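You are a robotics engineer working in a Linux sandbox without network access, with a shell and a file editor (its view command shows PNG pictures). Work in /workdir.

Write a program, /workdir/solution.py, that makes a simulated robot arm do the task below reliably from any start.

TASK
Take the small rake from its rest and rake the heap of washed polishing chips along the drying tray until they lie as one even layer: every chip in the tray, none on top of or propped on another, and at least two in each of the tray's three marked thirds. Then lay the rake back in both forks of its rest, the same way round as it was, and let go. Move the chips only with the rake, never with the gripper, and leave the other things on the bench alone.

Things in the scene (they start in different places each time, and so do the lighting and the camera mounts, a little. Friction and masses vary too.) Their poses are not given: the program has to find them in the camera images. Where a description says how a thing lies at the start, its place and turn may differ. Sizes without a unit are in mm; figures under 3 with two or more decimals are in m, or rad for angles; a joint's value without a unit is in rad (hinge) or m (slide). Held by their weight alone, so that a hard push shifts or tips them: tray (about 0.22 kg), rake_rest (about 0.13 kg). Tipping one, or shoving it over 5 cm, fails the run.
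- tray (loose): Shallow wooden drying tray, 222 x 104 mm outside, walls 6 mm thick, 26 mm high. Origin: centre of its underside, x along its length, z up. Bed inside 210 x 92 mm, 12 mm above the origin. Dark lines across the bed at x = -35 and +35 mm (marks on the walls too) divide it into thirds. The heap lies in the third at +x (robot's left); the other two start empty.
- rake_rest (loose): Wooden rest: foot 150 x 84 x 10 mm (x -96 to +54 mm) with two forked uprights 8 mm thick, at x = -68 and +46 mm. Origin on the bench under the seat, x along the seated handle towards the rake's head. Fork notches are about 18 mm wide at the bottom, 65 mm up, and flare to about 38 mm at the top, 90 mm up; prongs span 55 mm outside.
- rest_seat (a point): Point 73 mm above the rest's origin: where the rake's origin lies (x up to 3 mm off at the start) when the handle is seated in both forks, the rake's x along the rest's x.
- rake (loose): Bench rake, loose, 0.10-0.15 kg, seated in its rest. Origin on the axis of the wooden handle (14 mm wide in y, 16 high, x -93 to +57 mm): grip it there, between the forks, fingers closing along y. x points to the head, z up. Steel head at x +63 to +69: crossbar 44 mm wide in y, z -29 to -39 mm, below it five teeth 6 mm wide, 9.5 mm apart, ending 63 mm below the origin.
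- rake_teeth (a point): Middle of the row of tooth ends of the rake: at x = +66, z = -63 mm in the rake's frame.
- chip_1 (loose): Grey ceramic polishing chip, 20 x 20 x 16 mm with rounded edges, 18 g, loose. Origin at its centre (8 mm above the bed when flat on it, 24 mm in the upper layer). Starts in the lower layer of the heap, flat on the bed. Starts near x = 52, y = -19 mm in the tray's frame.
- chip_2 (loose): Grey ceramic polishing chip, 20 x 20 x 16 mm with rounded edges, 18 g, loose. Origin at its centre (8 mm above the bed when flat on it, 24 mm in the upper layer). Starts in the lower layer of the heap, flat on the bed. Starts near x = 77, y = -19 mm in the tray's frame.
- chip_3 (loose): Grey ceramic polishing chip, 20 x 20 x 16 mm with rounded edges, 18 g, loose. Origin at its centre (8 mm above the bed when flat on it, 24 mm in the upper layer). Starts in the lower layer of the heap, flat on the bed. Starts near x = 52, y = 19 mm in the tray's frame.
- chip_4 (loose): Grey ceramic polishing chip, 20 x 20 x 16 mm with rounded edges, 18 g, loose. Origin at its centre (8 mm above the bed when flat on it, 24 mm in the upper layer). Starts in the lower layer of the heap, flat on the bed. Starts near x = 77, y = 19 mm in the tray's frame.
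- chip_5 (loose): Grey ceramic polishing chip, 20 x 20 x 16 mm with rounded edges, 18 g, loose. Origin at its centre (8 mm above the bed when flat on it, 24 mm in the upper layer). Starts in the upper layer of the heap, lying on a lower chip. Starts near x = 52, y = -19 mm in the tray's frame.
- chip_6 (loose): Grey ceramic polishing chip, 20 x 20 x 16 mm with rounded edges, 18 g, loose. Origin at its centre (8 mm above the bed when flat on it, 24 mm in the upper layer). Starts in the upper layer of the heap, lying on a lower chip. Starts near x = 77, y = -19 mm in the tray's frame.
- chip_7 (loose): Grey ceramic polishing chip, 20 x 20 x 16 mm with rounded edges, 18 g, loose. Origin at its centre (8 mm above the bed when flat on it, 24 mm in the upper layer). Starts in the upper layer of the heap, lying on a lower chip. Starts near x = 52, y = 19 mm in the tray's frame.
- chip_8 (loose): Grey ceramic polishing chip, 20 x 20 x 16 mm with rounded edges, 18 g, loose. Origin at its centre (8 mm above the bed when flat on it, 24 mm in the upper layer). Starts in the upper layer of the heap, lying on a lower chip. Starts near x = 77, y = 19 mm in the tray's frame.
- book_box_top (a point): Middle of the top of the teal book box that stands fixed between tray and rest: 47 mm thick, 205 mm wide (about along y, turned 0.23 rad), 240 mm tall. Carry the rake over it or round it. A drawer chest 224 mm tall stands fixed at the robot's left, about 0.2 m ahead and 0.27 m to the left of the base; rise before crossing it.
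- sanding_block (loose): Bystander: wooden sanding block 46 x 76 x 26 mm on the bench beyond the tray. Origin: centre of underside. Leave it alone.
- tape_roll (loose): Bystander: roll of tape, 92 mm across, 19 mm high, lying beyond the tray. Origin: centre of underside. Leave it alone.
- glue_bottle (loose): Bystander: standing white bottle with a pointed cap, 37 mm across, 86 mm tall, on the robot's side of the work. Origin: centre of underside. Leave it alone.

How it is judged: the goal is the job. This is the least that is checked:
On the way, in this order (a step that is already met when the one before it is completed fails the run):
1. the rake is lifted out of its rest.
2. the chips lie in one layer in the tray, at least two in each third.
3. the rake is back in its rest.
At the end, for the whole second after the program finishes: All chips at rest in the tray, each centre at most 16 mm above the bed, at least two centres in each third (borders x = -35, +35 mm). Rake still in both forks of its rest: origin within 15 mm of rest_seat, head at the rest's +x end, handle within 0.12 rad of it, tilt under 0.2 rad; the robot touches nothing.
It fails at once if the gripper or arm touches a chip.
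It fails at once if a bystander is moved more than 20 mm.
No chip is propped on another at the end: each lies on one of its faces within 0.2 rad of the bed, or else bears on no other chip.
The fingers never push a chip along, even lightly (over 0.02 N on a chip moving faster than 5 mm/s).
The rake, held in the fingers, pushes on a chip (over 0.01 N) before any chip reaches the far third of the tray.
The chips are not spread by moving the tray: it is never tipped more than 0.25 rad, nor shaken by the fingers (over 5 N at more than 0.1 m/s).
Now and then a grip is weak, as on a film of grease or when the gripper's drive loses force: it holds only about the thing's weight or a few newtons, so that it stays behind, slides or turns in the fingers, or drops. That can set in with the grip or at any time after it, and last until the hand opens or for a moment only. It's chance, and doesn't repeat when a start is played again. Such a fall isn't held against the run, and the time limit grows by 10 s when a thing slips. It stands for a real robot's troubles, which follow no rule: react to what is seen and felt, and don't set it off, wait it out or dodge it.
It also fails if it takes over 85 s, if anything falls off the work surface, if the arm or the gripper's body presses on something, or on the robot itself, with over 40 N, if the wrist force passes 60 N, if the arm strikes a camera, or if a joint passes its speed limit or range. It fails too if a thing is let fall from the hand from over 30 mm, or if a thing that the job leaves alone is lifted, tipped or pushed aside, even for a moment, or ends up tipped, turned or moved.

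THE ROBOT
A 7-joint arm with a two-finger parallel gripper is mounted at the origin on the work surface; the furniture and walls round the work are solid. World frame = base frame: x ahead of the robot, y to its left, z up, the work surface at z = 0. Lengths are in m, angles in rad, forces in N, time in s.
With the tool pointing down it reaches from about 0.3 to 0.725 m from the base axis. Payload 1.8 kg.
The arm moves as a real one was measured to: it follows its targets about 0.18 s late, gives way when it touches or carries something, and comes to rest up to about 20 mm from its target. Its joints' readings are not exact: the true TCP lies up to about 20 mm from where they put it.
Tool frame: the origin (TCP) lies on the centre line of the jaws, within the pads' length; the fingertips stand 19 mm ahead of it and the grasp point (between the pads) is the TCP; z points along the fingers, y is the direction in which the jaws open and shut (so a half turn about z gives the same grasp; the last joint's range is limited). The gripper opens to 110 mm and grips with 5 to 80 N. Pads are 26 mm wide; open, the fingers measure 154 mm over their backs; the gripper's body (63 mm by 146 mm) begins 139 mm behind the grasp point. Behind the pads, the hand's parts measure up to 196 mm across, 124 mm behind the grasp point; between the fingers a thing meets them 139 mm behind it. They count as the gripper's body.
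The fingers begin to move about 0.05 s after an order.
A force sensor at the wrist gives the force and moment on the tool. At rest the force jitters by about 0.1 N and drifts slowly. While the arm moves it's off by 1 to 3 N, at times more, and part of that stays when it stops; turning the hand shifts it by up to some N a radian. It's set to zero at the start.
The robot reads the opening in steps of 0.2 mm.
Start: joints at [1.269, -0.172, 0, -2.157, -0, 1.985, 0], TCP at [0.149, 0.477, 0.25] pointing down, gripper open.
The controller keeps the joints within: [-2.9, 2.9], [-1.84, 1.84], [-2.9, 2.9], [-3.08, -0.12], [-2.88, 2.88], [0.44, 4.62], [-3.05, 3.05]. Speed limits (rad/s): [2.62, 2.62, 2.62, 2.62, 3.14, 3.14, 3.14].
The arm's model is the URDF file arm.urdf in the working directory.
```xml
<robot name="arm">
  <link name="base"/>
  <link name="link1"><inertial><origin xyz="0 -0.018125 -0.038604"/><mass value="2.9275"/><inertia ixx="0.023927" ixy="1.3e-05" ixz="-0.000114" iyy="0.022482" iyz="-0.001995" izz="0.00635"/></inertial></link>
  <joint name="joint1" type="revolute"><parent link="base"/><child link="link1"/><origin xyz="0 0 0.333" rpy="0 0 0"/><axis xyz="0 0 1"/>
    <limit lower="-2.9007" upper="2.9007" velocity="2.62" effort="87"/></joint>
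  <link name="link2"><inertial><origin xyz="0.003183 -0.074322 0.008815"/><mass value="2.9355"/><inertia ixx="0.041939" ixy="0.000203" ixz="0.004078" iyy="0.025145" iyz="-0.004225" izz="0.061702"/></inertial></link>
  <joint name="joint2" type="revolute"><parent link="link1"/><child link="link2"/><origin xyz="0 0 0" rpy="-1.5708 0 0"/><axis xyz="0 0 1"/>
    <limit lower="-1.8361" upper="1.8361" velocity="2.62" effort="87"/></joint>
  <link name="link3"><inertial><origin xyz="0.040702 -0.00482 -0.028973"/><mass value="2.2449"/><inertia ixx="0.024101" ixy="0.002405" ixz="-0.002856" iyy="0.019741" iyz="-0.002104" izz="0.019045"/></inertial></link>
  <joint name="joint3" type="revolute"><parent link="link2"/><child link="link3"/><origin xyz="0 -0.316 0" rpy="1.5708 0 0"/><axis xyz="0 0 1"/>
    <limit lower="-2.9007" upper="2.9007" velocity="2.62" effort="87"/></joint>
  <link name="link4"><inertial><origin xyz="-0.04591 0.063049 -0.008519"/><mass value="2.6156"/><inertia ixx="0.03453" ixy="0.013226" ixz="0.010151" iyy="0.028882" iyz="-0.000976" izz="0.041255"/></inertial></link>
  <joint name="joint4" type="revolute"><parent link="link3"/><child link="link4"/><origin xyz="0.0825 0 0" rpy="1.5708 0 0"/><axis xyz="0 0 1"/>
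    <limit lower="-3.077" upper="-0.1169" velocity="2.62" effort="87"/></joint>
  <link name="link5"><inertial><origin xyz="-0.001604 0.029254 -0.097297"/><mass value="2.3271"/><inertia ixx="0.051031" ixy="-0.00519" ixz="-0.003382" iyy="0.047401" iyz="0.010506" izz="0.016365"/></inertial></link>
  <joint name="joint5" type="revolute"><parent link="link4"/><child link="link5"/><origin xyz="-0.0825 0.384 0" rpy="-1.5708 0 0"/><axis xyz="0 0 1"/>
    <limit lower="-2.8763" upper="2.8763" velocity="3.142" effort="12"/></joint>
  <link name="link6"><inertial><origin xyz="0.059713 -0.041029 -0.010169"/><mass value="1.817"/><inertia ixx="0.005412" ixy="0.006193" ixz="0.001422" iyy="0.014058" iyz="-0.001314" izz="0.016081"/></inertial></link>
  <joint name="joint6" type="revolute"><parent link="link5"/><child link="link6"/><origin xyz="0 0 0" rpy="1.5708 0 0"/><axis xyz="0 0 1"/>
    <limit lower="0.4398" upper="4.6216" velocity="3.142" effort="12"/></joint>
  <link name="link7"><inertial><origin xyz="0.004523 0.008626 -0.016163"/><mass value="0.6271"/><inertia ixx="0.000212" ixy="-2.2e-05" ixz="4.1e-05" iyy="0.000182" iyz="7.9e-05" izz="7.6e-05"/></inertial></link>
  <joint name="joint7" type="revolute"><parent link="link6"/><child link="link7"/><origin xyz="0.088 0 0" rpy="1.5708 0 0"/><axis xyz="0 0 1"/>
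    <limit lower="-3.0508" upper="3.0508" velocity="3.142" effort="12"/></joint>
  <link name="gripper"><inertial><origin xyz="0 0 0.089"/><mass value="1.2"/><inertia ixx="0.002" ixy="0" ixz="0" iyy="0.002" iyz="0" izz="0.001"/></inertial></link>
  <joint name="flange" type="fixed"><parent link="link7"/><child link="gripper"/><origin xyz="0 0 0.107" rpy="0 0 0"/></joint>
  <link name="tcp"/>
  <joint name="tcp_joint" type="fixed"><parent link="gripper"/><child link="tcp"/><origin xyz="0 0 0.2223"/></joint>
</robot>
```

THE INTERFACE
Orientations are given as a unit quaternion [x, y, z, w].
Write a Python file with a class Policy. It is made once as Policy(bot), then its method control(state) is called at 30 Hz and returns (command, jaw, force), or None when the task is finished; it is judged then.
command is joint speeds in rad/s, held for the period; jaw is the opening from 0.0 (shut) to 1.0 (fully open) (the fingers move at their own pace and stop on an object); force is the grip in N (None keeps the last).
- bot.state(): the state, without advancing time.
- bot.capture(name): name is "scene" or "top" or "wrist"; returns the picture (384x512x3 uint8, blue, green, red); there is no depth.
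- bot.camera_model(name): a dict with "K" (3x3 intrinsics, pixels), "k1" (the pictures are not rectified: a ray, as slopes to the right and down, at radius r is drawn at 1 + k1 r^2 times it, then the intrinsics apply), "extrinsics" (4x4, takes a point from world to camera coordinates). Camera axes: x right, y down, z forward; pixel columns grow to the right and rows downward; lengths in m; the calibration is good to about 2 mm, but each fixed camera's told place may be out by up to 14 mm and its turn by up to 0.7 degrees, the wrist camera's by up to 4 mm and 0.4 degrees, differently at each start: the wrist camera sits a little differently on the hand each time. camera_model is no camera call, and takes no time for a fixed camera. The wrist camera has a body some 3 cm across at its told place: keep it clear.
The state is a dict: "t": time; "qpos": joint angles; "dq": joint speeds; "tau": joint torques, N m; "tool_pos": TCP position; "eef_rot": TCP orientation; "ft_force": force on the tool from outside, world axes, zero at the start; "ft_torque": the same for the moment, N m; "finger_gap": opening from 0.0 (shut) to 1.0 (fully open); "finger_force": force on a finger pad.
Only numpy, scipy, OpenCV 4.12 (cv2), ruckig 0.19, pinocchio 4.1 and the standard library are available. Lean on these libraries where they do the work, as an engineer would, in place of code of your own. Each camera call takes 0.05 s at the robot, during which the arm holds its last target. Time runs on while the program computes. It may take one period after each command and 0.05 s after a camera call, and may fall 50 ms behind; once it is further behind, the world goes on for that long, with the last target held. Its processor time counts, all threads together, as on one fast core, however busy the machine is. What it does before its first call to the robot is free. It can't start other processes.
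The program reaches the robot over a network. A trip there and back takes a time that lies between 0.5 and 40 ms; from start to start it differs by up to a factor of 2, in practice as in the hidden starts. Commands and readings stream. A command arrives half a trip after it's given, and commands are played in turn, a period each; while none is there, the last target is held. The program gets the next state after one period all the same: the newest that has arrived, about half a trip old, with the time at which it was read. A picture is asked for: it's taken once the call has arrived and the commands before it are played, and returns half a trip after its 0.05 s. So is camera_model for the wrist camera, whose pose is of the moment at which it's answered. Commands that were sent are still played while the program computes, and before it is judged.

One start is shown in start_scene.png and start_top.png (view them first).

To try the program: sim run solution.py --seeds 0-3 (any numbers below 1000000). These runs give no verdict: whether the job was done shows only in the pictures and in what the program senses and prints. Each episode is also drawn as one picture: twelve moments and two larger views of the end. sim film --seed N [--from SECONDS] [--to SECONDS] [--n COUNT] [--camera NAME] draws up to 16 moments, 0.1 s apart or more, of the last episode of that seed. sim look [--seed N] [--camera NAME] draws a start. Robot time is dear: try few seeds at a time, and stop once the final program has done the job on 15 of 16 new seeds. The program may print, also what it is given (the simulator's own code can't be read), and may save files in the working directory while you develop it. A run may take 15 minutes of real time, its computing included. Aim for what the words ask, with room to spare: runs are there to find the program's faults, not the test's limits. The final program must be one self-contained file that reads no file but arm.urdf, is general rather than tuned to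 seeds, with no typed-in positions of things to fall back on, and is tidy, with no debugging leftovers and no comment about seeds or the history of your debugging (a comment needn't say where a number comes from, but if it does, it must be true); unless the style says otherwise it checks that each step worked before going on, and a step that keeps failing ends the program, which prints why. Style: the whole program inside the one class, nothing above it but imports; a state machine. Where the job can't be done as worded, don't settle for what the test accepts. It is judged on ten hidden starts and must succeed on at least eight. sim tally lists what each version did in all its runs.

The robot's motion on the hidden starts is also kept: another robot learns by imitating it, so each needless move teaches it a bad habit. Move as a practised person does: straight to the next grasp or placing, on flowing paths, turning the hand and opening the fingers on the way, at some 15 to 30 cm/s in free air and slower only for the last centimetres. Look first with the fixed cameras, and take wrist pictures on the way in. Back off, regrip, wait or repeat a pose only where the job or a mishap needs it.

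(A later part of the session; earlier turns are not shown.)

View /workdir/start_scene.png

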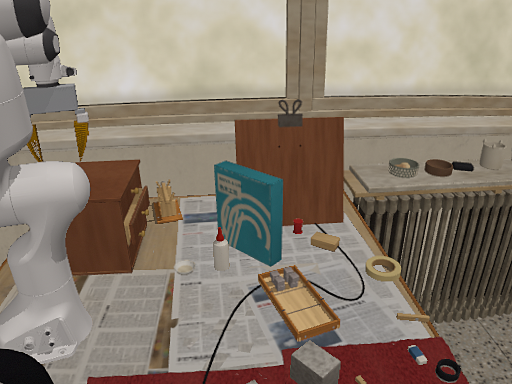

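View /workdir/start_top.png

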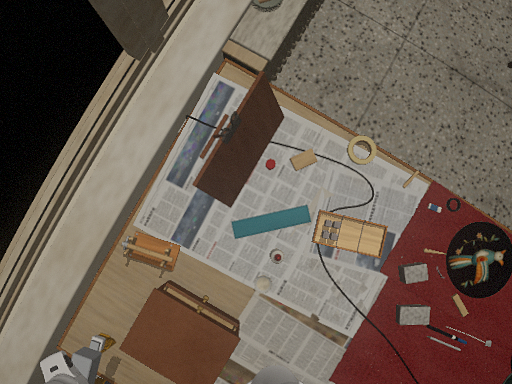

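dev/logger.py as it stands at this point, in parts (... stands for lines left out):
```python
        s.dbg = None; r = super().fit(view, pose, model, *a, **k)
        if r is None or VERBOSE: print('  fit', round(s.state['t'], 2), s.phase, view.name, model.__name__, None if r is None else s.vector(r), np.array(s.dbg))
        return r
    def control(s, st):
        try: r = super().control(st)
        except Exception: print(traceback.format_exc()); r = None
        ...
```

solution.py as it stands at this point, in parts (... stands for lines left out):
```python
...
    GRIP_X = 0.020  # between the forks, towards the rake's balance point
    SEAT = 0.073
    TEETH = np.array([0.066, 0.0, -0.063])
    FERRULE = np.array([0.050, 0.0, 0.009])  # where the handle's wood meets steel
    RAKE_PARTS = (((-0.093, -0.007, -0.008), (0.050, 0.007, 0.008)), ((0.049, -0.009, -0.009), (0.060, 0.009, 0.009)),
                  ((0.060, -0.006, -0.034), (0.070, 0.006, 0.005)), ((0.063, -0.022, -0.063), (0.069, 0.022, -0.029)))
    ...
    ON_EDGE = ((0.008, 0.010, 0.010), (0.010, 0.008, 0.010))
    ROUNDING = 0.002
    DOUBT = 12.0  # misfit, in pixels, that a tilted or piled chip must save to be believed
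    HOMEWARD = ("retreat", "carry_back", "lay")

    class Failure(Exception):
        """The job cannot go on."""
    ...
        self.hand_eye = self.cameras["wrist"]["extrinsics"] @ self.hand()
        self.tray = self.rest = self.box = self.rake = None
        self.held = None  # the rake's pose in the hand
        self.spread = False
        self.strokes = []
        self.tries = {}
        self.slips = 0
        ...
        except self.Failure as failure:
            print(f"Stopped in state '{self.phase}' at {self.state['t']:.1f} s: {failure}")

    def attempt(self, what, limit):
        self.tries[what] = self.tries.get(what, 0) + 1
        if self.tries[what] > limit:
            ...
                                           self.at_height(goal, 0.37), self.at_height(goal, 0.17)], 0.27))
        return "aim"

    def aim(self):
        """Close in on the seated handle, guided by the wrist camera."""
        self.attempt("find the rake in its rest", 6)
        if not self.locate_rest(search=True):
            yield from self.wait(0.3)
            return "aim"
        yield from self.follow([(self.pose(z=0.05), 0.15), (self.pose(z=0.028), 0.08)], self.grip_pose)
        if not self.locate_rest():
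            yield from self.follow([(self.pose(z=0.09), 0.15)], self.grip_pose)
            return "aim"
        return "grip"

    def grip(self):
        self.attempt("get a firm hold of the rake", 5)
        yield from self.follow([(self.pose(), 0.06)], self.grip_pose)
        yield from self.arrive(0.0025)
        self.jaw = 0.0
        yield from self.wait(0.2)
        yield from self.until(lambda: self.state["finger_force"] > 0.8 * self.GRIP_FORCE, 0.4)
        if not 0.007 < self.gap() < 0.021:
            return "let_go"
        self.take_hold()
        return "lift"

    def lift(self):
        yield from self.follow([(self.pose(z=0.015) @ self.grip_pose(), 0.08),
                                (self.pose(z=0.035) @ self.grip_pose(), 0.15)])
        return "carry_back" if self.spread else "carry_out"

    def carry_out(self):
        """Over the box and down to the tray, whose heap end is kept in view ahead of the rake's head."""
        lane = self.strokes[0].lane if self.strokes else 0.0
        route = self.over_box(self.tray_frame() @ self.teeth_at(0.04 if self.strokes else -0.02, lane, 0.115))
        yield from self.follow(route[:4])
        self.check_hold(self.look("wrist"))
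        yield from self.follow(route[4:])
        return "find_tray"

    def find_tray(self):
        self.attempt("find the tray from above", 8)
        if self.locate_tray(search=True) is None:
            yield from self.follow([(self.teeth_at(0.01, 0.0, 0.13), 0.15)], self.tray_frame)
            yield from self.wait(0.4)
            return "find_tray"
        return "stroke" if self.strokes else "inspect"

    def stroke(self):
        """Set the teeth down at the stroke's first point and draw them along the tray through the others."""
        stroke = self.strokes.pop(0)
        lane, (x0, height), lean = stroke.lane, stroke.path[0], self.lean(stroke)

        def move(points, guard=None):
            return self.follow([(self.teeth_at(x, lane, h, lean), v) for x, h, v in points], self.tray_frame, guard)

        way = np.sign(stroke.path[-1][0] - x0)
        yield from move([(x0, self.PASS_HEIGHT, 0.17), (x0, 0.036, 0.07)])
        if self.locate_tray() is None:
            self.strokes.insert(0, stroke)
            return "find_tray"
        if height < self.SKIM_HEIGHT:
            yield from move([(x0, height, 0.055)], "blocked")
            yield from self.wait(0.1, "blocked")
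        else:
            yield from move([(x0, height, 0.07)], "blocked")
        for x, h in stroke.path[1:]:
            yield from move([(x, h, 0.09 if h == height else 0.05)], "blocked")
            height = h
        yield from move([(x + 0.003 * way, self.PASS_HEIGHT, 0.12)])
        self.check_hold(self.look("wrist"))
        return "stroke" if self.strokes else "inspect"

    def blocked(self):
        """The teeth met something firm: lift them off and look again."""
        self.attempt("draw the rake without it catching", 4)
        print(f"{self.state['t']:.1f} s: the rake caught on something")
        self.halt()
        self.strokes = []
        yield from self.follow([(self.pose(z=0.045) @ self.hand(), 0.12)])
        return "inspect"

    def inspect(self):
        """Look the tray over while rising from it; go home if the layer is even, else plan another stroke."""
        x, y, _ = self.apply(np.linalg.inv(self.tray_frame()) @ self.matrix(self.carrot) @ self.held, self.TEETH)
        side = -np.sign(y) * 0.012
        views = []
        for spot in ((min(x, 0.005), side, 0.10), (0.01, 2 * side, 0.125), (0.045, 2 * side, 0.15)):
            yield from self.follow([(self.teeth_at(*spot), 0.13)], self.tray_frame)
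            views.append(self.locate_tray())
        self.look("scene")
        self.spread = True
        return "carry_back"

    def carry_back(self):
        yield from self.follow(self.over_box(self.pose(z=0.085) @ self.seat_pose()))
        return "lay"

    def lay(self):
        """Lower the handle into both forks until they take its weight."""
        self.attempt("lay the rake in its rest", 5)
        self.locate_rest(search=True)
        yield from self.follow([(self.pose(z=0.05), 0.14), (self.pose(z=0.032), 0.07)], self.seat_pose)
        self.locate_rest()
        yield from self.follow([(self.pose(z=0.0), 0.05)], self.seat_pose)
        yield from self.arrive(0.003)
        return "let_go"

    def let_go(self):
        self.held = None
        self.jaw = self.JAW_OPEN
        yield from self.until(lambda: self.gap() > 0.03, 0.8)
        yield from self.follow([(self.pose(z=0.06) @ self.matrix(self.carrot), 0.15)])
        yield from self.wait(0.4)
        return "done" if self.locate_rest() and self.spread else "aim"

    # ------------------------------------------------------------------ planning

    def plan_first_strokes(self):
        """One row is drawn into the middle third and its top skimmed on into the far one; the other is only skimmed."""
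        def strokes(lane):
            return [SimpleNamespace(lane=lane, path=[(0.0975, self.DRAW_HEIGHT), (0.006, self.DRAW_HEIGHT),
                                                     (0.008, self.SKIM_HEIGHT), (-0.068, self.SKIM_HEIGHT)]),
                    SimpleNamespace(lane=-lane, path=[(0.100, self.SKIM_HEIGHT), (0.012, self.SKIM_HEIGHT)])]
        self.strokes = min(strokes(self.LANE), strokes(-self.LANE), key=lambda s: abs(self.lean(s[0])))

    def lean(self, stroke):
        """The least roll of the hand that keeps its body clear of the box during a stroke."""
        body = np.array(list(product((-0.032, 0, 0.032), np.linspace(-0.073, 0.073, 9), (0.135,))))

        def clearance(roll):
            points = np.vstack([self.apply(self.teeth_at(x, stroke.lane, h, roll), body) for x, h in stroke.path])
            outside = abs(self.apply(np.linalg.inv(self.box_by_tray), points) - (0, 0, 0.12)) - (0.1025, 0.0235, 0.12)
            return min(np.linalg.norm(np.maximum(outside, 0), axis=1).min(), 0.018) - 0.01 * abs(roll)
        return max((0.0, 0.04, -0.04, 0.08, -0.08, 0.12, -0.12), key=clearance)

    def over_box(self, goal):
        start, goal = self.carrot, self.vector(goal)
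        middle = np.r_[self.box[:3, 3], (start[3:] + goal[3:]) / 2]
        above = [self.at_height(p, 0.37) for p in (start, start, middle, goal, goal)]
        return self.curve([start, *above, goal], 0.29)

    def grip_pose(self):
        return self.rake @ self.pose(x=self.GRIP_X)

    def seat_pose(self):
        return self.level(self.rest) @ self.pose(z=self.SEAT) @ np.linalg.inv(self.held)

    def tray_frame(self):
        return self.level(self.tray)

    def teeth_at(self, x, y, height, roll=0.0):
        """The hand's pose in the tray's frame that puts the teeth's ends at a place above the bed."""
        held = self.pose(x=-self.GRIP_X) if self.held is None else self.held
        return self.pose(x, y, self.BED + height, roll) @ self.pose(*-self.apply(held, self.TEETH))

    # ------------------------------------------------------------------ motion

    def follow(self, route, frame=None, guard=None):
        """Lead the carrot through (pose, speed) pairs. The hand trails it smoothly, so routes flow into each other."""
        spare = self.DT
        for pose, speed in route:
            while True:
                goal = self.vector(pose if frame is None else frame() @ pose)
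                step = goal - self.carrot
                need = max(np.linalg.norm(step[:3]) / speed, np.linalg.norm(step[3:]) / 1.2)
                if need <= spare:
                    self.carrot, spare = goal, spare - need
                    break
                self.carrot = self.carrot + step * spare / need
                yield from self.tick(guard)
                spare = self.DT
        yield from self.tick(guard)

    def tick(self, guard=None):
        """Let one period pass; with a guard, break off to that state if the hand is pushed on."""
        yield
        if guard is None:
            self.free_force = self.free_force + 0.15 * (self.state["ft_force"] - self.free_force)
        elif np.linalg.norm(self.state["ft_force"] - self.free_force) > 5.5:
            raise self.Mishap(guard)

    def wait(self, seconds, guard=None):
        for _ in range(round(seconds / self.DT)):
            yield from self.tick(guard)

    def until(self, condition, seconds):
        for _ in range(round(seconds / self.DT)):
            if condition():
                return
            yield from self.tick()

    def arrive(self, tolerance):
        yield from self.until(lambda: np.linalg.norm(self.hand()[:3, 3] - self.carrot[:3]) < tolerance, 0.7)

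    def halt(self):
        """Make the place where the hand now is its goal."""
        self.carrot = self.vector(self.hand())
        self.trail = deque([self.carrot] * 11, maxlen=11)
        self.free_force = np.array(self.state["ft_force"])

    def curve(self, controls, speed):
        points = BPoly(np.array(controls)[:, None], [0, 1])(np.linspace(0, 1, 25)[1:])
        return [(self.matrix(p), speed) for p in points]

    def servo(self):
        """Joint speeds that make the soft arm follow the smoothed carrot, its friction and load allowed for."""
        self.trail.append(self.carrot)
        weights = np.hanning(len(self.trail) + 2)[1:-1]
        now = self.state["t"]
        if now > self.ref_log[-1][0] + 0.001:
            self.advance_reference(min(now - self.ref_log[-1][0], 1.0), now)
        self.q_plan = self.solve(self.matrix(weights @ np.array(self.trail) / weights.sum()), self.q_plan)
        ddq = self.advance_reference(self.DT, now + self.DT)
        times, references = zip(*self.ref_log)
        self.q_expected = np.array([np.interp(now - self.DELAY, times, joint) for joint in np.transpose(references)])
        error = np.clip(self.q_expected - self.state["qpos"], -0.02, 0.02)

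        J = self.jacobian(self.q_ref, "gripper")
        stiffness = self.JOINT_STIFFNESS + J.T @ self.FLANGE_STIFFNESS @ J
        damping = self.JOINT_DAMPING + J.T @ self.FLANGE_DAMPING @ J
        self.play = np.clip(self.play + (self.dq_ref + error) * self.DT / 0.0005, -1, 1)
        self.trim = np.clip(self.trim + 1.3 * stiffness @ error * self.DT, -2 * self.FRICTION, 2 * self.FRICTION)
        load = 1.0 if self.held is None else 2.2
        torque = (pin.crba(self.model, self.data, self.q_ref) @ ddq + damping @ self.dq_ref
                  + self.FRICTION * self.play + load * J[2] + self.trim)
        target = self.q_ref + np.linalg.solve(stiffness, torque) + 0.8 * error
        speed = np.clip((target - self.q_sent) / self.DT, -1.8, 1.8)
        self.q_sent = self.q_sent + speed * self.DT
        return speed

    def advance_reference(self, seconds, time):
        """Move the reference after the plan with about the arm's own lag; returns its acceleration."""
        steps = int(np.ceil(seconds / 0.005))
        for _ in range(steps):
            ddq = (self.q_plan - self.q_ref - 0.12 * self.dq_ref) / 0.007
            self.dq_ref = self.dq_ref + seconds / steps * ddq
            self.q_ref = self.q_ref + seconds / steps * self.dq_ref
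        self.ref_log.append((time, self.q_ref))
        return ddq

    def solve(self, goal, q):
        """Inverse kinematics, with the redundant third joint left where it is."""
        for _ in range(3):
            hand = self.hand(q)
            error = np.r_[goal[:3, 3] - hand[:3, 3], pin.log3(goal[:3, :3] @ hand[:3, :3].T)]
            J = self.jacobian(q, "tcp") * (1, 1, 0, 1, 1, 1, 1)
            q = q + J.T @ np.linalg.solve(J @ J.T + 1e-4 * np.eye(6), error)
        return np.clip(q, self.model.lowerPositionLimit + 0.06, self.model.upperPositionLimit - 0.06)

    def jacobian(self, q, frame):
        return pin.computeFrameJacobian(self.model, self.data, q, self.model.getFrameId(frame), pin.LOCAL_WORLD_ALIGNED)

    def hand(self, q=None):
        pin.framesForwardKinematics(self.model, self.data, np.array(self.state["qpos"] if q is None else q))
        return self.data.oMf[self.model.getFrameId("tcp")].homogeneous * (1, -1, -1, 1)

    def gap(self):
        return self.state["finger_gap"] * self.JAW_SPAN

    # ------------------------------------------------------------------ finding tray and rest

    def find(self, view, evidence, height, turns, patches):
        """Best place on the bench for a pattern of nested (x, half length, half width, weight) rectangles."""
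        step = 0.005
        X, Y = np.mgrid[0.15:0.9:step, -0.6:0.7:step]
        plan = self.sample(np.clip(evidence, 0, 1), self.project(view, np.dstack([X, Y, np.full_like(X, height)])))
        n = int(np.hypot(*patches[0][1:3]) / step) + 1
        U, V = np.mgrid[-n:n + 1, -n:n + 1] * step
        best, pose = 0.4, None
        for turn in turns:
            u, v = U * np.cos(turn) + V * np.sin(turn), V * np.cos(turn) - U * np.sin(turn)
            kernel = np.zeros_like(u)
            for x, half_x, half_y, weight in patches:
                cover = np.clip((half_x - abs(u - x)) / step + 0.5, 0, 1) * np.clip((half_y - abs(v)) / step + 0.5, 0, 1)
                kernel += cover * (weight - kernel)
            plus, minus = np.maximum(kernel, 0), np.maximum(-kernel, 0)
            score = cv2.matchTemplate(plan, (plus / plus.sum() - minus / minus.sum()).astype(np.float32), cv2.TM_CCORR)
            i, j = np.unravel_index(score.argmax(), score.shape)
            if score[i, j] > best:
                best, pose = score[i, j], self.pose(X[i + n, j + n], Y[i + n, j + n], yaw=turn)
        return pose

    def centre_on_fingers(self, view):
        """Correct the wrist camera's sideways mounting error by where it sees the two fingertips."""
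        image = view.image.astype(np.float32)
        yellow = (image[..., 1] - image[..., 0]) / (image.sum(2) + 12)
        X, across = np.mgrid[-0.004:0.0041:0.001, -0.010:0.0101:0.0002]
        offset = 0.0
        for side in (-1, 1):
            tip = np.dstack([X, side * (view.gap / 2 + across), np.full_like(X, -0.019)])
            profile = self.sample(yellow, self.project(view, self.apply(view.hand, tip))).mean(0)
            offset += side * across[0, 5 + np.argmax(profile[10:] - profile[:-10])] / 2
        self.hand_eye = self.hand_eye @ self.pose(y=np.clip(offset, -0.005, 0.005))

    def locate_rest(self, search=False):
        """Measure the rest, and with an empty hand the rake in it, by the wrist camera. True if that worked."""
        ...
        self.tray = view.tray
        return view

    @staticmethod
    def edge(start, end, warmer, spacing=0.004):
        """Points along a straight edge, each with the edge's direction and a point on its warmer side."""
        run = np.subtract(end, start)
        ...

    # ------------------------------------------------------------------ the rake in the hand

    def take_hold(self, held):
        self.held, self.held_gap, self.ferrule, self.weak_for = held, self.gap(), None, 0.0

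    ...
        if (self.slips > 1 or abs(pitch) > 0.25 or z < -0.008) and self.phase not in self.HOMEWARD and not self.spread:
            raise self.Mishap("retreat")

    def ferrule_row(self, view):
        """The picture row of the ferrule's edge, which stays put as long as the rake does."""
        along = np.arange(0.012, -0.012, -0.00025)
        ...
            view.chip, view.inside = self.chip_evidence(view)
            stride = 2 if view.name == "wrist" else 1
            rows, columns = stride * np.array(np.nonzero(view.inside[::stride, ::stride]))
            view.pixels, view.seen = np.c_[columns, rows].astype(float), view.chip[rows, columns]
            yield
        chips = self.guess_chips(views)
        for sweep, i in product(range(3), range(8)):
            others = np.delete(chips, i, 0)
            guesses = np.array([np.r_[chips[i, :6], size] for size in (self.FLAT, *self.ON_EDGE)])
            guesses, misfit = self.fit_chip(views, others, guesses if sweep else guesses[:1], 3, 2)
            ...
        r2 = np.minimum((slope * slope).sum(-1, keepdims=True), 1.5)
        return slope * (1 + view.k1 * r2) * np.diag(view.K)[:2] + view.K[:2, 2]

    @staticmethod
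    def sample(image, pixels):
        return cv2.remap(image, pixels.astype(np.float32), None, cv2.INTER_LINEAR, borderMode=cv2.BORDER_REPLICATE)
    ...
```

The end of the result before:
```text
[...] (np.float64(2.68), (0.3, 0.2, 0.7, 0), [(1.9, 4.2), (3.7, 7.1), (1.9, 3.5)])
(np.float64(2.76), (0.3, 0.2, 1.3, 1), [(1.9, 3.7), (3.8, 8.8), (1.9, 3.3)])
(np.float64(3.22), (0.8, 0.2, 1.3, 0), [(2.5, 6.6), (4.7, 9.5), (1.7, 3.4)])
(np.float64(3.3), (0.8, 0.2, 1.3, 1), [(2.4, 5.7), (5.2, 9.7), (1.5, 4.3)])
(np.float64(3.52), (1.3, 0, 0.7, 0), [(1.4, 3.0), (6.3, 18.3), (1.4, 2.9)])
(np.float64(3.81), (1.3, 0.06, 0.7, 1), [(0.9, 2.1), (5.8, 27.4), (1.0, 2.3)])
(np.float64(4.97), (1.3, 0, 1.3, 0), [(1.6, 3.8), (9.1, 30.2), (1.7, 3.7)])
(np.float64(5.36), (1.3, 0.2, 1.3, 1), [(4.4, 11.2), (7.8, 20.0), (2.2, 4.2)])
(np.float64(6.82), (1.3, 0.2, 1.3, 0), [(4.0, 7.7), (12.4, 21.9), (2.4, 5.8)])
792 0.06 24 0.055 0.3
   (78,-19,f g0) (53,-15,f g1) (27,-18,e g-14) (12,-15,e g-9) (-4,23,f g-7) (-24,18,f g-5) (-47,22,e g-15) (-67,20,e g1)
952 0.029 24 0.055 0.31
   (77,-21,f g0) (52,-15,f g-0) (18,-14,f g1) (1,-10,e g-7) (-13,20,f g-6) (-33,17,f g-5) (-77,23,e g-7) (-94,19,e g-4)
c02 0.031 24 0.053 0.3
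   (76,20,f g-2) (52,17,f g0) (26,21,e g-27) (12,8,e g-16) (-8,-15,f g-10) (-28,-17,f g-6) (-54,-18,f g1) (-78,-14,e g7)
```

```bash
cd /workdir; python - <<'E'
s=open('solution.py').read()
def between(a,b,new):
    global s
    i=s.index(a); j=s.index(b,i); s=s[:i]+new+s[j:]
def rep(a,b):
    global s
    assert s.count(a)==1,(a,s.count(a)); s=s.replace(a,b)
between("    def aim(self):","    # ------------------------------------------------------------------ motion",'''    def aim(self):
        """Close in on the seated handle, guided by the wrist camera."""
        self.attempt("find the rake in its rest", 8)
        if self.locate_rest(search=True):
            yield from self.follow([(self.pose(z=0.05), 0.15), (self.pose(z=0.028), 0.08)], self.grip_pose)
            if self.locate_rest():
                return "grip"
        yield from self.follow([(self.pose(z=0.11), 0.15)], self.grip_pose)
        yield from self.arrive(0.005)
        return "aim"

    def grip(self):
        self.attempt("get a firm hold of the rake", 5)
        yield from self.follow([(self.pose(), 0.06)], self.grip_pose)
        yield from self.arrive(0.0025)
        if not (yield from self.close_on(self.rake)):
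            return "let_go"
        return "lift"

    def lift(self):
        yield from self.follow([(self.pose(z=0.015), 0.08), (self.pose(z=0.035), 0.15)], self.grip_pose)
        return "lay" if self.raked else "carry_out"

    def carry_out(self):
        """Over the box and down to the tray, whose heap end is kept in view ahead of the rake's head."""
        spot = (0.04, self.strokes[0].lane) if self.strokes else (-0.03, 0.0)
        route = self.route_to(self.tray_frame() @ self.teeth_at(*spot, 0.115))
        yield from self.follow(route[:4])
        self.check_hold(self.look("wrist"))
        yield from self.follow(route[4:])
        return "find_tray"

    def find_tray(self):
        self.attempt("find the tray from above", 8)
        if self.locate_tray(search=True) is None:
            yield from self.follow([(self.teeth_at(0.0, 0.0, 0.13), 0.15)], self.tray_frame)
            yield from self.arrive(0.005)
            return "find_tray"
        return "stroke" if self.strokes else "inspect"

    def stroke(self):
        """Set the teeth down at the stroke's first point and draw them along the tray through the others."""
        stroke = self.strokes[0]
        (x, height), lean = stroke.path[0], self.lean(stroke)
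        way = np.sign(stroke.path[-1][0] - x)

        def move(points, guard=None):
            route = [(self.teeth_at(x, stroke.lane, h, lean), speed) for x, h, speed in points]
            return self.follow(route, self.tray_frame, guard)

        yield from move([(x, self.PASS_HEIGHT, 0.17), (x, 0.032, 0.06)])
        if self.locate_tray() is None:
            return "find_tray"
        planned, self.strokes = self.strokes[1:], []  # a stroke broken off leaves the plan void
        yield from move([(x, height, 0.055)], "blocked")
        if height < self.SKIM_HEIGHT:
            yield from self.wait(0.1, "blocked")
        for x, next_height in stroke.path[1:]:
            yield from move([(x, next_height, 0.09 if next_height == height else 0.05)], "blocked")
            height = next_height
        self.strokes = planned
        yield from move([(x + (0.003 if height == self.SKIM_HEIGHT else -0.003) * way, self.PASS_HEIGHT, 0.12)])
        return "stroke" if self.strokes else "inspect"

    def blocked(self):
        """The teeth met something firm: lift them off and look again."""
        self.attempt("draw the rake without it catching", 4)
        self.note("the rake caught on something")
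        self.halt()
        yield from self.follow([(self.pose(z=0.045) @ self.hand(), 0.12)])
        return "inspect"

    def inspect(self):
        """Look the tray over while swinging up from it; go home if the layer is even, else plan another stroke."""
        self.attempt("make out the chips", 10)
        x, y, height = self.teeth_in_tray()
        yield from self.follow([(self.teeth_at(min(x, -0.05), y, max(height, 0.08)), 0.15)], self.tray_frame)
        views = []
        for spot in ((-0.025, 0.6 * y, 0.11), (0.015, 0.0, 0.135), (0.055, 0.0, 0.16)):
            yield from self.follow([(self.teeth_at(*spot), 0.15)], self.tray_frame)
            views.append(self.locate_tray())
        views = [view for view in views if view is not None]
        if len(views) < 2:
            return "find_tray"
        self.chips, unexplained = yield from self.while_rising(self.find_chips(views + self.side_views()))
        if unexplained > 0.25:
            return "inspect"
        faults = self.faults(self.chips)
        if faults:
            self.note(faults)
            self.corrections += 1
            stroke = self.plan_skim(self.chips) or self.plan_draw(self.chips)
            if stroke and self.corrections <= 6 and self.state["t"] < 66:
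                self.strokes = [stroke]
                x = stroke.path[0][0]
                yield from self.follow([(self.teeth_at(x, stroke.lane, 0.09), 0.25)], self.tray_frame)
                return "stroke"
            self.left_undone = faults
        self.raked = True
        return "carry_back"

    def retreat(self):
        """The hold is bad: take the rake back to its rest, to grip it afresh there."""
        self.note("the hold is bad; regripping in the rest")
        self.halt()
        yield from self.follow([(self.pose(z=0.04) @ self.hand(), 0.12)])
        return "carry_back"

    def carry_back(self):
        yield from self.follow(self.route_to(self.pose(z=0.085) @ self.seat_pose(self.hook())))
        return "lay"

    def lay(self):
        """Lower the teeth past the front fork, then the handle into both forks."""
        self.attempt("lay the rake in its rest", 6)
        self.locate_rest(search=True)
        yield from self.follow([(self.pose(z=0.048) @ self.seat_pose(self.hook()), 0.13)])
        self.check_hold(self.look("wrist"))
        route = [(self.pose(z=0.040) @ self.seat_pose(self.hook()), 0.08), (self.pose(z=0.024) @ self.seat_pose(), 0.07),
                 (self.pose(z=0.008) @ self.seat_pose(), 0.06), (self.pose(z=0.001) @ self.seat_pose(), 0.02)]
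        yield from self.follow(route, guard="touched")
        yield from self.arrive(0.0025, "touched")
        return "let_go"

    def touched(self):
        """The rake bears on the rest: let go if it is down in the forks, else lift it and try again."""
        self.halt()
        if (self.hand() - self.seat_pose())[2, 3] < 0.016:
            return "let_go"
        self.note("the rake did not go into the forks")
        yield from self.follow([(self.pose(z=0.03) @ self.hand(), 0.1), (self.pose(z=0.1) @ self.seat_pose(self.hook()), 0.15)])
        yield from self.arrive(0.005)
        return "lay"

    def let_go(self):
        """Open, rise, and see that the rake is seated."""
        self.held, self.jaw = None, self.JAW_OPEN
        yield from self.until(lambda: self.gap() > 0.03, 0.8)
        yield from self.follow([(self.level(self.matrix(self.carrot) @ self.pose(z=0.07)), 0.15)])
        yield from self.arrive(0.012)
        if not self.locate_rest(search=True):
            return "seek"
        x, y, _ = (np.linalg.inv(self.rest) @ self.rake)[:3, 3]
        if not self.raked or abs(x) > 0.010 or abs(y) > 0.007:
            return "aim"
        if self.left_undone:
            raise self.Failure(f"the rake is back in its rest, but {self.left_undone}")
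        return "done"

    def lost(self):
        """The fingers have shut on nothing."""
        self.note("the rake is no longer in the fingers")
        self.held = None
        self.halt()
        if np.linalg.norm((self.hand() - self.rest)[:2, 3]) < 0.05:
            return "let_go"
        yield
        return "seek"

    def seek(self):
        self.jaw = 1.0
        yield from self.follow([(self.matrix(self.at_height(self.carrot, max(self.carrot[2], 0.3))), 0.2)])
        yield from self.arrive(0.005)
        yield from self.wait(0.5)
        self.look("wrist")
        raise self.Failure("dropped")

    # ------------------------------------------------------------------ planning

    def plan_first_strokes(self):
        """One row is drawn into the middle third and its top skimmed on into the far one; the other is only skimmed."""
        def strokes(lane):
            return [SimpleNamespace(lane=lane, path=[(0.098, self.DRAW_HEIGHT), (0.008, self.DRAW_HEIGHT),
                                                     (0.010, self.SKIM_HEIGHT), (-0.063, self.SKIM_HEIGHT)]),
                    SimpleNamespace(lane=-lane, path=[(0.100, self.SKIM_HEIGHT), (0.012, self.SKIM_HEIGHT)])]
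        self.strokes = min(strokes(self.LANE), strokes(-self.LANE), key=lambda s: abs(self.lean(s[0])))

    def faults(self, chips):
        """What keeps the chips from being one even layer, in words; empty if nothing does."""
        faults = [f"a chip at x = {1000 * x:.0f} mm lies on or against another" for x in chips[self.raised(chips), 0]]
        return "; ".join(faults + [f"the {name} third holds fewer than two chips" for name, depth in
                                   zip(("far", "middle", "near"), self.second_depths(chips[:, 0])) if depth < 0.003])

    @staticmethod
    def raised(chips):
        return (chips[:, 5] > 0) | (np.hypot(chips[:, 3], chips[:, 4]) > 0.17)

    def second_depths(self, xs):
        """For each third, how far inside it its second chip lies; negative if it has no second."""
        return np.sort([-self.BORDER - xs, self.BORDER - abs(xs), xs - self.BORDER], axis=-1)[..., -2]

    def plan_skim(self, chips):
        """A stroke above the layer that pushes the rearmost raised chip, and those in line with it, to a free place."""
        raised = self.raised(chips)
        if not raised.any():
            return None
        target = chips[raised][chips[raised, 0].argmax()]
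        line = abs(chips[:, 1] - target[1]) < 0.017
        downhill = self.chip_frames(target[None])[1][0, 0, 2]
        options = []
        for way in (-1, 1):
            start, end = (way * chips[line & raised, 0]).min() - 0.024, (way * chips[line & raised, 0]).max()
            for x in np.sort(way * chips[line, 0]) if target[5] else ():
                end = x if 0 < x - end < 0.04 else end
            path = [(way * max(start, -0.103), self.SKIM_HEIGHT), (way * min(end + 0.036, 0.078), self.SKIM_HEIGHT)]
            options.append((end < 0.066, way * downhill > 0.15, -way, path))
        return SimpleNamespace(lane=np.clip(target[1], -0.02, 0.02), path=max(options)[-1])

    def plan_draw(self, chips):
        """The stroke on the bed that best fills the thirds, with chips taken to shove each other straight along."""
        x, y = chips[:, :2].T
        turn = self.chip_frames(chips)[1]
        half_x, half_y = ((abs(turn[:, :2]) * (chips[:, None, 6:] - self.ROUNDING)).sum(2) + self.ROUNDING).T
        abreast = half_y + half_y[:, None] - abs(y - y[:, None])
        lengths = np.arange(0.006, 0.16, 0.003)
        best, stroke = np.minimum(self.second_depths(x), 0.012).sum() + 0.002, None
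        for lane, way, first in product(np.arange(-0.020, 0.0201, 0.004), (-1, 1), range(8)):
            swept = 0.022 + half_y - abs(y - lane)
            starts = x[first] - way * (half_x[first] + np.arange(0.006, 0.0121, 0.001))
            room = np.minimum((abs(starts[:, None] - x) - half_x)[:, swept > -0.002].min(1, initial=1), 0.105 - abs(starts)) - 0.003
            if swept[first] < 0.012 or room.max() < 0.003:
                continue
            start, score = starts[room.argmax()], np.inf
            for catch in (0.0, 0.009):  # a glancing overlap may or may not carry a chip along
                ahead = way * (x - x[:, None])
                gaps = np.where((ahead > 0) & (abreast > catch), np.maximum(ahead - half_x - half_x[:, None], 0), np.inf)
                slack = np.where((way * (x - start) > 0) & (swept > catch), way * (x - start) - half_x - 0.003, np.inf)
                for _ in range(7):
                    slack = np.minimum(slack, (slack[:, None] + gaps).min(0))
                push = np.maximum(lengths[:, None] - slack, 0)
                jammed = ((push > 0) & (way * x + push + half_x > 0.101)).any(1)
                score = np.minimum(score, np.minimum(self.second_depths(x + way * push), 0.012).sum(0) - jammed)
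            score = score - 0.03 * lengths + min(room.max(), 0.005) - 0.005
            if score.max() > best:
                end = start + way * lengths[score.argmax()]
                best, stroke = score.max(), SimpleNamespace(lane=lane, path=[(start, self.DRAW_HEIGHT), (end, self.DRAW_HEIGHT)])
        return stroke

    def box_clearance(self, points):
        """Least distance from the box of points given in its frame."""
        return np.linalg.norm(np.maximum(abs(points - (0, 0, 0.12)) - (0.1025, 0.0235, 0.12), 0), axis=-1).min()

    def lean(self, stroke):
        """The least roll of the hand that keeps its body clear of the box during a stroke."""
        def merit(roll):
            hands = [np.linalg.inv(self.box_by_tray) @ self.teeth_at(x, stroke.lane, h, roll) for x, h in stroke.path]
            return min(self.box_clearance(np.array([self.apply(T, self.HAND_BODY) for T in hands])), 0.018) - 0.01 * abs(roll)
        return max((0.0, 0.04, -0.04, 0.08, -0.08, 0.12, -0.12), key=merit)

    def route_to(self, goal):
        """An arch that rises, crosses and sinks, as low as the box allows, and does not swing out beyond the box."""
        start, goal = self.carrot, self.vector(goal)
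        middle = (start + goal) / 2
        middle[0] = min(middle[0], self.box[0, 3])
        held = np.eye(4) if self.held is None else self.held
        carried = np.vstack([self.HAND_BODY, *(self.apply(held, self.corners(*part)) for part in self.RAKE_PARTS)])
        routes = []
        for top in np.arange(max(start[2], goal[2]), 0.44, 0.015):
            route = self.curve([start, *(self.at_height(p, top) for p in (start, start, middle, goal, goal)), goal],
                               0.2 if self.weak_for > 0 else 0.29)
            clearance = self.box_clearance(np.array([self.apply(np.linalg.inv(self.box) @ T, carried) for T, _ in route]))
            routes.append((clearance - 0.1 * top, top, route))
            if clearance > 0.04:
                return route
        return max(routes)[-1]

    def grip_pose(self):
        return self.rake @ self.pose(x=self.GRIP_X)

    def seat_pose(self, ahead=0.0):
        """The hand's pose that seats the held rake; the hand pitches, within bounds, to make up for a slip."""
        pitch = self.vector(self.held)[4]
        grip = np.linalg.inv(self.held)[:3, 3]
        x = np.clip(grip[0], -0.045, 0.025) + ahead
        return self.level(self.rest) @ self.pose(x, grip[1], self.SEAT + grip[2], pitch=-np.clip(pitch, -0.35, 0.35))

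    def hook(self):
        """How far ahead to come down for the teeth of a drooping rake to pass outside the front fork."""
        return np.clip(0.062 - self.GRIP_X - self.apply(self.held, self.TEETH)[0], 0.0, 0.05)

    def tray_frame(self):
        return self.level(self.tray)

    def teeth_at(self, x, y, height, roll=0.0):
        """The hand's pose in the tray's frame that puts the teeth's ends at a place above the bed."""
        held = self.pose(x=-self.GRIP_X) if self.held is None else self.held
        return self.pose(x, y, self.BED + height, roll) @ self.pose(*-self.apply(held, self.TEETH))

    def teeth_in_tray(self):
        hand = np.linalg.inv(self.tray_frame()) @ self.matrix(self.carrot)
        return self.apply(hand @ self.held, self.TEETH) - (0, 0, self.BED)

''')
between("    def tick(self","    def halt(self):",'''    def tick(self, guard=None):
        """Let one period pass, feeling the hold. With a guard, break off to that state if the hand is pushed on."""
        yield
        if self.held is not None:
            self.feel_hold()
        if guard is None:
            self.free_force = self.free_force + 0.15 * (self.state["ft_force"] - self.free_force)
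        elif np.linalg.norm(self.state["ft_force"] - self.free_force) > 6.0:
            raise self.Mishap(guard)

    def wait(self, seconds, guard=None):
        yield from self.until(lambda: False, seconds, guard)

    def until(self, condition, seconds, guard=None):
        for _ in range(round(seconds / self.DT)):
            if condition():
                return
            yield from self.tick(guard)

    def arrive(self, tolerance, guard=None):
        yield from self.until(lambda: np.linalg.norm(self.hand()[:3, 3] - self.carrot[:3]) < tolerance, 0.8, guard)

    def while_rising(self, job):
        """Do a long computation a piece each period, while the hand goes on rising."""
        while True:
            try:
                next(job)
            except StopIteration as end:
                return end.value
            self.carrot = self.at_height(self.carrot, self.carrot[2] + 0.17 * self.DT)
            yield from self.tick()

''')
between("        self.q_expected = np.array(","\n        J = self.jacobian(self.q_ref",'''        expected, earlier = np.array([np.interp(now - self.DELAY - np.array([0, self.DT]), times, joint)
                                      for joint in np.transpose(references)]).T
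        self.q_expected = expected
        error = np.clip(expected - self.state["qpos"], -0.02, 0.02)
        speed_error = np.clip((expected - earlier) / self.DT - self.state["dq"], -0.1, 0.1)
''')
rep("+ 0.8 * error","+ 0.8 * error + 0.06 * speed_error"); rep("1.3 * stiffness","0.8 * stiffness")
between("    def take_hold(self","    def ferrule_row",'''    def close_on(self, rake):
        """Shut the fingers and note how the rake lies in them. False if they did not get the handle."""
        self.jaw = 0.0
        yield from self.wait(0.2)
        yield from self.until(lambda: self.state["finger_force"] > 0.9 * self.GRIP_FORCE, 0.3)
        view = self.look("wrist")
        if not 0.007 < view.gap < 0.021:
            self.note("the fingers missed the handle")
            return False
        x, _, z, _, pitch, _ = self.vector(np.linalg.inv(view.hand) @ rake)
        self.held = self.pose(x, 0, z, pitch=pitch)
        self.held = self.held @ self.pose(x=self.ferrule_shift(view))
        self.held_gap, self.ferrule, self.weak_for, self.slips = view.gap, 0.0, 0.0, 0
        return True

    def feel_hold(self):
        """Watch the fingers' gap and force."""
        if self.gap() < 0.004:
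            raise self.Mishap("lost")
        weak = self.state["finger_force"] < 0.5 * self.GRIP_FORCE
        self.weak_for = self.weak_for + self.DT if weak else 0.0
        if self.weak_for > 0.7:
            self.give_up_hold()
        elif not weak and abs(self.gap() - self.held_gap) > 0.0012:
            self.check_hold(self.look("wrist"))

    def give_up_hold(self):
        if self.phase not in self.HOMEWARD:
            raise self.Mishap("retreat")

    def check_hold(self, view):
        """See whether the rake has moved in the fingers. One small slip is allowed for; more, and it is regripped."""
        if view.gap < 0.004:
            raise self.Mishap("lost")
        self.held_gap = view.gap
        if abs(self.ferrule_shift(view) - self.ferrule) < 0.0007:
            return
        before, self.held = self.held, self.match_held(view)
        self.ferrule = self.ferrule_shift(view)
        moved = np.linalg.norm(self.apply(self.held, self.TEETH) - self.apply(before, self.TEETH))
        self.note(f"the rake slipped in the fingers, its teeth by {1000 * moved:.0f} mm")
        self.slips += moved > 0.004
        _, _, z, _, pitch, _ = self.vector(self.held)
        if self.slips > 1 or abs(pitch) > 0.25 or z < -0.010:
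            self.give_up_hold()

''')
between("    def ferrule_row","    def climb",'''    def ferrule_shift(self, view):
        """How far along the handle the ferrule's edge is seen from where it should be."""
        along = np.arange(0.012, -0.012, -0.00025)
        line = self.project(view, self.apply(view.hand @ self.held, self.FERRULE + np.outer(along, (1, 0, 0))))
        strip = self.sample(view.image.astype(np.float32), line + np.outer(range(-3, 4), (1, 0))[:, None])
        warm = self.warmth(strip.mean(0))
        rise = warm[8:] - warm[:-8]
        return np.average(along[4:-4], weights=np.maximum(rise - 0.6 * rise.max(), 0) + 1e-9)

    def match_held(self, view):
        """The rake's pose in the hand after it has slid (x, z) or turned (pitch) between the pads."""
        hidden = self.hidden(view, rake=False)

        def poses(slips):
            return self.matrices(slips @ np.eye(6)[[0, 2, 4]]) @ self.held

        def score(slips):
            return self.rake_match(view, view.hand @ poses(slips), hidden) - abs(slips) @ (5.0, 4.0, 0.03)
        grid = np.array(list(product((-0.008, -0.004, -0.002, 0, 0.002, 0.004, 0.008), (0, -0.006, -0.012, -0.02),
                                     np.arange(-0.9, 0.91, 0.05))))
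        best, _ = self.climb(score, grid[score(grid).argmax()], np.array([0.001, 0.002, 0.03]))
        return poses(best[None])[0]

''')
rep("    @staticmethod\n    def edge(",'''    def side_views(self):
        """The scene camera's view of the tray, which shows the chips' heights; none if the tray is not found in it."""
        view = self.look("scene")
        on_bench = self.matrix(self.at_height(self.vector(self.tray_frame()), 0.0))
        view.tray = self.fit(view, on_bench, self.tray_edges, (0.03, 0.03, 0.005, 0.005, 0.005, 0.2), True, (3, 2, 2))
        return [] if view.tray is None else [view]

    @staticmethod
    def edge(''')
rep("        self.spread = False\n","        self.held_gap = self.ferrule = self.weak_for = 0.0\n        self.raked, self.left_undone, self.corrections = False, \"\", 0\n")
rep("    def attempt(self",'''    def note(self, text):
        print(f"{self.state['t']:.1f} s: {text}")

    def attempt(self''')
rep('    HOMEWARD = ("retreat", "carry_back", "lay")\n','''    HOMEWARD = ("retreat", "carry_back", "lay", "touched")
    HAND_BODY = np.array(list(product((-0.032, 0, 0.032), np.linspace(-0.073, 0.073, 9), (0.135,))))  # its underside
''')
rep("FERRULE = np.array([0.050,","FERRULE = np.array([0.0497,")
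rep('''            view.pixels, view.seen = np.c_[columns, rows].astype(float), view.chip[rows, columns]
            yield
        chips = self.guess_chips(views)
''','''            view.pixels, view.seen = np.c_[columns, rows].astype(float), view.chip[rows, columns]
        yield
        chips = self.guess_chips(views)
        yield
''')
rep("            if i % 2:\n","            if i % 4 == 3:\n")
open('solution.py','w').write(s)
l=open('dev/logger.py').read()
l=l.replace("    def control(s, st):","""    def faults(s, chips):
        o = np.argsort(-chips[:, 0]); print('  chips %.1f' % s.state['t'], ' '.join('(%.0f,%.0f,%s g%.0f)'%(c[0]*1e3,c[1]*1e3,'P' if c[5] else 'T%.1f,%.1f'%tuple(c[3:5]) if c[3:5].any() else 'f' if c[8]<.009 else 'e',k) for c,k in zip(chips[o],s.gains[o])))
        return super().faults(chips)
    def control(s, st):""")
open('dev/logger.py','w').write(l)
E
cat solution.py dev/logger.py > dev/try.py; sim run dev/try.py --seeds 8-15
```

```text
seed 8: ran (22.73 s, 0.06 s of it while the program computed)
  peaks (forces smoothed over 0.04 s; joint_speed as a share of its limit): {'wrist_N': 2.49, 'joint_speed': 0.24}
  printed:
    RUN 173
      chips 16.2 (77,-18,f g-1) (52,-21,f g0) (30,-22,e g-18) (14,-20,e g-20) (-3,18,f g-3) (-23,17,f g-4) (-52,20,f g-6) (-71,22,e g-19)
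    reach@0.0 aim@1.9 grip@2.6 lift@3.6 carry_out@4.0 stroke@7.2 inspect@14.0 carry_back@16.2 lay@18.7 let_go@20.4 done@21.3
seed 9: ran (22.54 s, 0.05 s of it while the program computed)
  peaks (forces smoothed over 0.04 s; joint_speed as a share of its limit): {'wrist_N': 2.78, 'joint_speed': 0.28}
  printed:
    RUN 4dc
      chips 16.1 (78,-17,f g2) (52,-16,f g2) (27,-16,e g-17) (10,-12,e g-21) (-5,23,f g-2) (-24,24,f g-4) (-51,20,e g-22) (-66,23,e g-21)
    reach@0.0 aim@2.0 grip@2.6 lift@3.6 carry_out@4.0 stroke@7.1 inspect@13.9 carry_back@16.1 lay@18.6 let_go@20.2 done@21.1
seed 10: ran (21.4 s, 0.05 s of it while the program computed)
  peaks (forces smoothed over 0.04 s; joint_speed as a share of its limit): {'wrist_N': 33.01, 'joint_speed': 0.28}
  printed:
    RUN 348
    4.5 s: the fingers missed the handle
    8.0 s: the fingers missed the handle
    11.5 s: the fingers missed the handle
    14.9 s: the fingers missed the handle
    18.4 s: the fingers missed the handle
    Stopped in state 'grip' at 20.0 s: could not get a firm hold of the rake in 5 tries
    reach@0.0 aim@2.0 grip@2.6 let_go@4.5 aim@5.6 grip@6.1 let_go@7.9 aim@9.0 grip@9.6 let_go@11.4 aim@12.5 grip@13.0 let_go@14.9 aim@16.0 grip@16.5 let_go@18.3 aim@19.4 grip@19.9
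seed 11: ran (22.39 s, 0.06 s of it while the program computed)
  peaks (forces smoothed over 0.04 s; joint_speed as a share of its limit): {'wrist_N': 2.53, 'joint_speed': 0.24}
  printed:
    RUN f3a
      chips 16.1 (78,-18,f g-1) (53,-20,f g-1) (29,-15,e g-11) (13,-14,e g-16) (-1,21,f g-1) (-21,18,f g0) (-42,17,e g-8) (-60,18,f g0)
    reach@0.0 aim@1.9 grip@2.6 lift@3.7 carry_out@4.1 stroke@7.0 inspect@13.9 carry_back@16.1 lay@18.5 let_go@20.0 done@20.9
seed 12: ran (40.99 s, 0.16 s of it while the program computed)
  peaks (forces smoothed over 0.04 s; joint_speed as a share of its limit): {'wrist_N': 5.1, 'joint_speed': 0.24}
  printed:
    RUN 897
    4.4 s: the rake is no longer in the fingers
    8.1 s: the hold is bad; regripping in the rest
      fit 8.68 lay wrist rest_edges None [ 2  2 28 28]
      chips 24.9 (78,-15,f g0) (14,-20,f g0) (-1,24,f g-2) (-16,-19,f g9) (-17,-19,P g106) (-20,25,f g1) (-48,25,e g1) (-67,25,e g-26)
    24.9 s: a chip at x = -17 mm lies on or against another; the near third holds fewer than two chips
      chips 29.3 (78,-15,f g0) (14,-19,f g0) (-1,24,f g-2) (-14,-20,f g-4) (-21,25,f g-0) (-37,-20,e g-37) (-47,23,f g1) (-67,24,e g-25)
    29.3 s: the near third holds fewer than two chips
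      chips 34.4 (78,-15,f g0) (44,-19,f g0) (25,-20,e g-6) (8,-21,f g-0) (-1,24,f g-1) (-20,25,f g2) (-47,23,f g-3) (-67,25,e g-22)
    reach@0.0 aim@1.9 grip@2.5 lift@3.6 carry_out@4.0 let_go@4.4 aim@5.3 grip@6.1 lift@7.2 carry_out@7.6 retreat@8.1 carry_back@8.5 lay@8.6 let_go@10.2 aim@11.1 grip@11.6 lift@12.7 carry_out@13.1 stroke@16.1 inspect@22.8 stroke@25.6 inspect@27.4 stroke@30.1 inspect@32.3 carry_back@34.4 lay@37.0 let_go@38.6 done@39.5
seed 13: ran (22.18 s, 0.06 s of it while the program computed)
  peaks (forces smoothed over 0.04 s; joint_speed as a share of its limit): {'wrist_N': 3.46, 'joint_speed': 0.24}
  printed:
    RUN 83b
      chips 15.7 (78,-22,f g-2) (52,-19,f g-1) (26,-20,e g-13) (11,-25,e g-21) (-3,24,f g-5) (-23,23,f g-3) (-52,17,f g-7) (-70,18,e g-11)
    reach@0.0 aim@1.7 grip@2.3 lift@3.4 carry_out@3.8 stroke@6.8 inspect@13.5 carry_back@15.7 lay@18.2 let_go@19.8 done@20.7
seed 14: ran (22.67 s, 0.05 s of it while the program computed)
  peaks (forces smoothed over 0.04 s; joint_speed as a share of its limit): {'wrist_N': 2.78, 'joint_speed': 0.32}
  printed:
    RUN f48
      fit 1.76 aim wrist handle_edges None [ 9  9  6 10]
      fit 15.57 inspect wrist tray_edges None [ 49  78  75 156]
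      chips 16.2 (78,-18,f g-1) (53,-17,f g3) (28,-18,f g-0) (9,-22,e g-18) (-5,16,f g-4) (-25,23,f g-4) (-50,15,e g-21) (-66,16,e g-19)
    reach@0.0 aim@1.7 grip@2.8 lift@3.9 carry_out@4.2 stroke@7.3 inspect@14.0 carry_back@16.2 lay@18.7 let_go@20.3 done@21.2
seed 15: ran (21.78 s, 0.05 s of it while the program computed)
  peaks (forces smoothed over 0.04 s; joint_speed as a share of its limit): {'wrist_N': 2.82, 'joint_speed': 0.32}
  printed:
    RUN 39e
      chips 15.6 (78,-21,f g-1) (53,-15,f g1) (24,-19,e g-16) (10,-11,e g-23) (-3,23,f g-3) (-23,25,f g-0) (-43,24,e g-6) (-62,16,e g-7)
    reach@0.0 aim@1.8 grip@2.5 lift@3.5 carry_out@3.9 stroke@6.6 inspect@13.4 carry_back@15.6 lay@17.8 let_go@19.4 done@20.3
seed 8 drawn, picture: /workdir/pics/film_18_8.png
seed 9 drawn, picture: /workdir/pics/film_18_9.png
seed 10 drawn, picture: /workdir/pics/film_18_10.png
seed 11 drawn, picture: /workdir/pics/film_18_11.png
seed 12 drawn, picture: /workdir/pics/film_18_12.png
seed 13 drawn, picture: /workdir/pics/film_18_13.png
seed 14 drawn, picture: /workdir/pics/film_18_14.png
seed 15 drawn, picture: /workdir/pics/film_18_15.png
8 run
```

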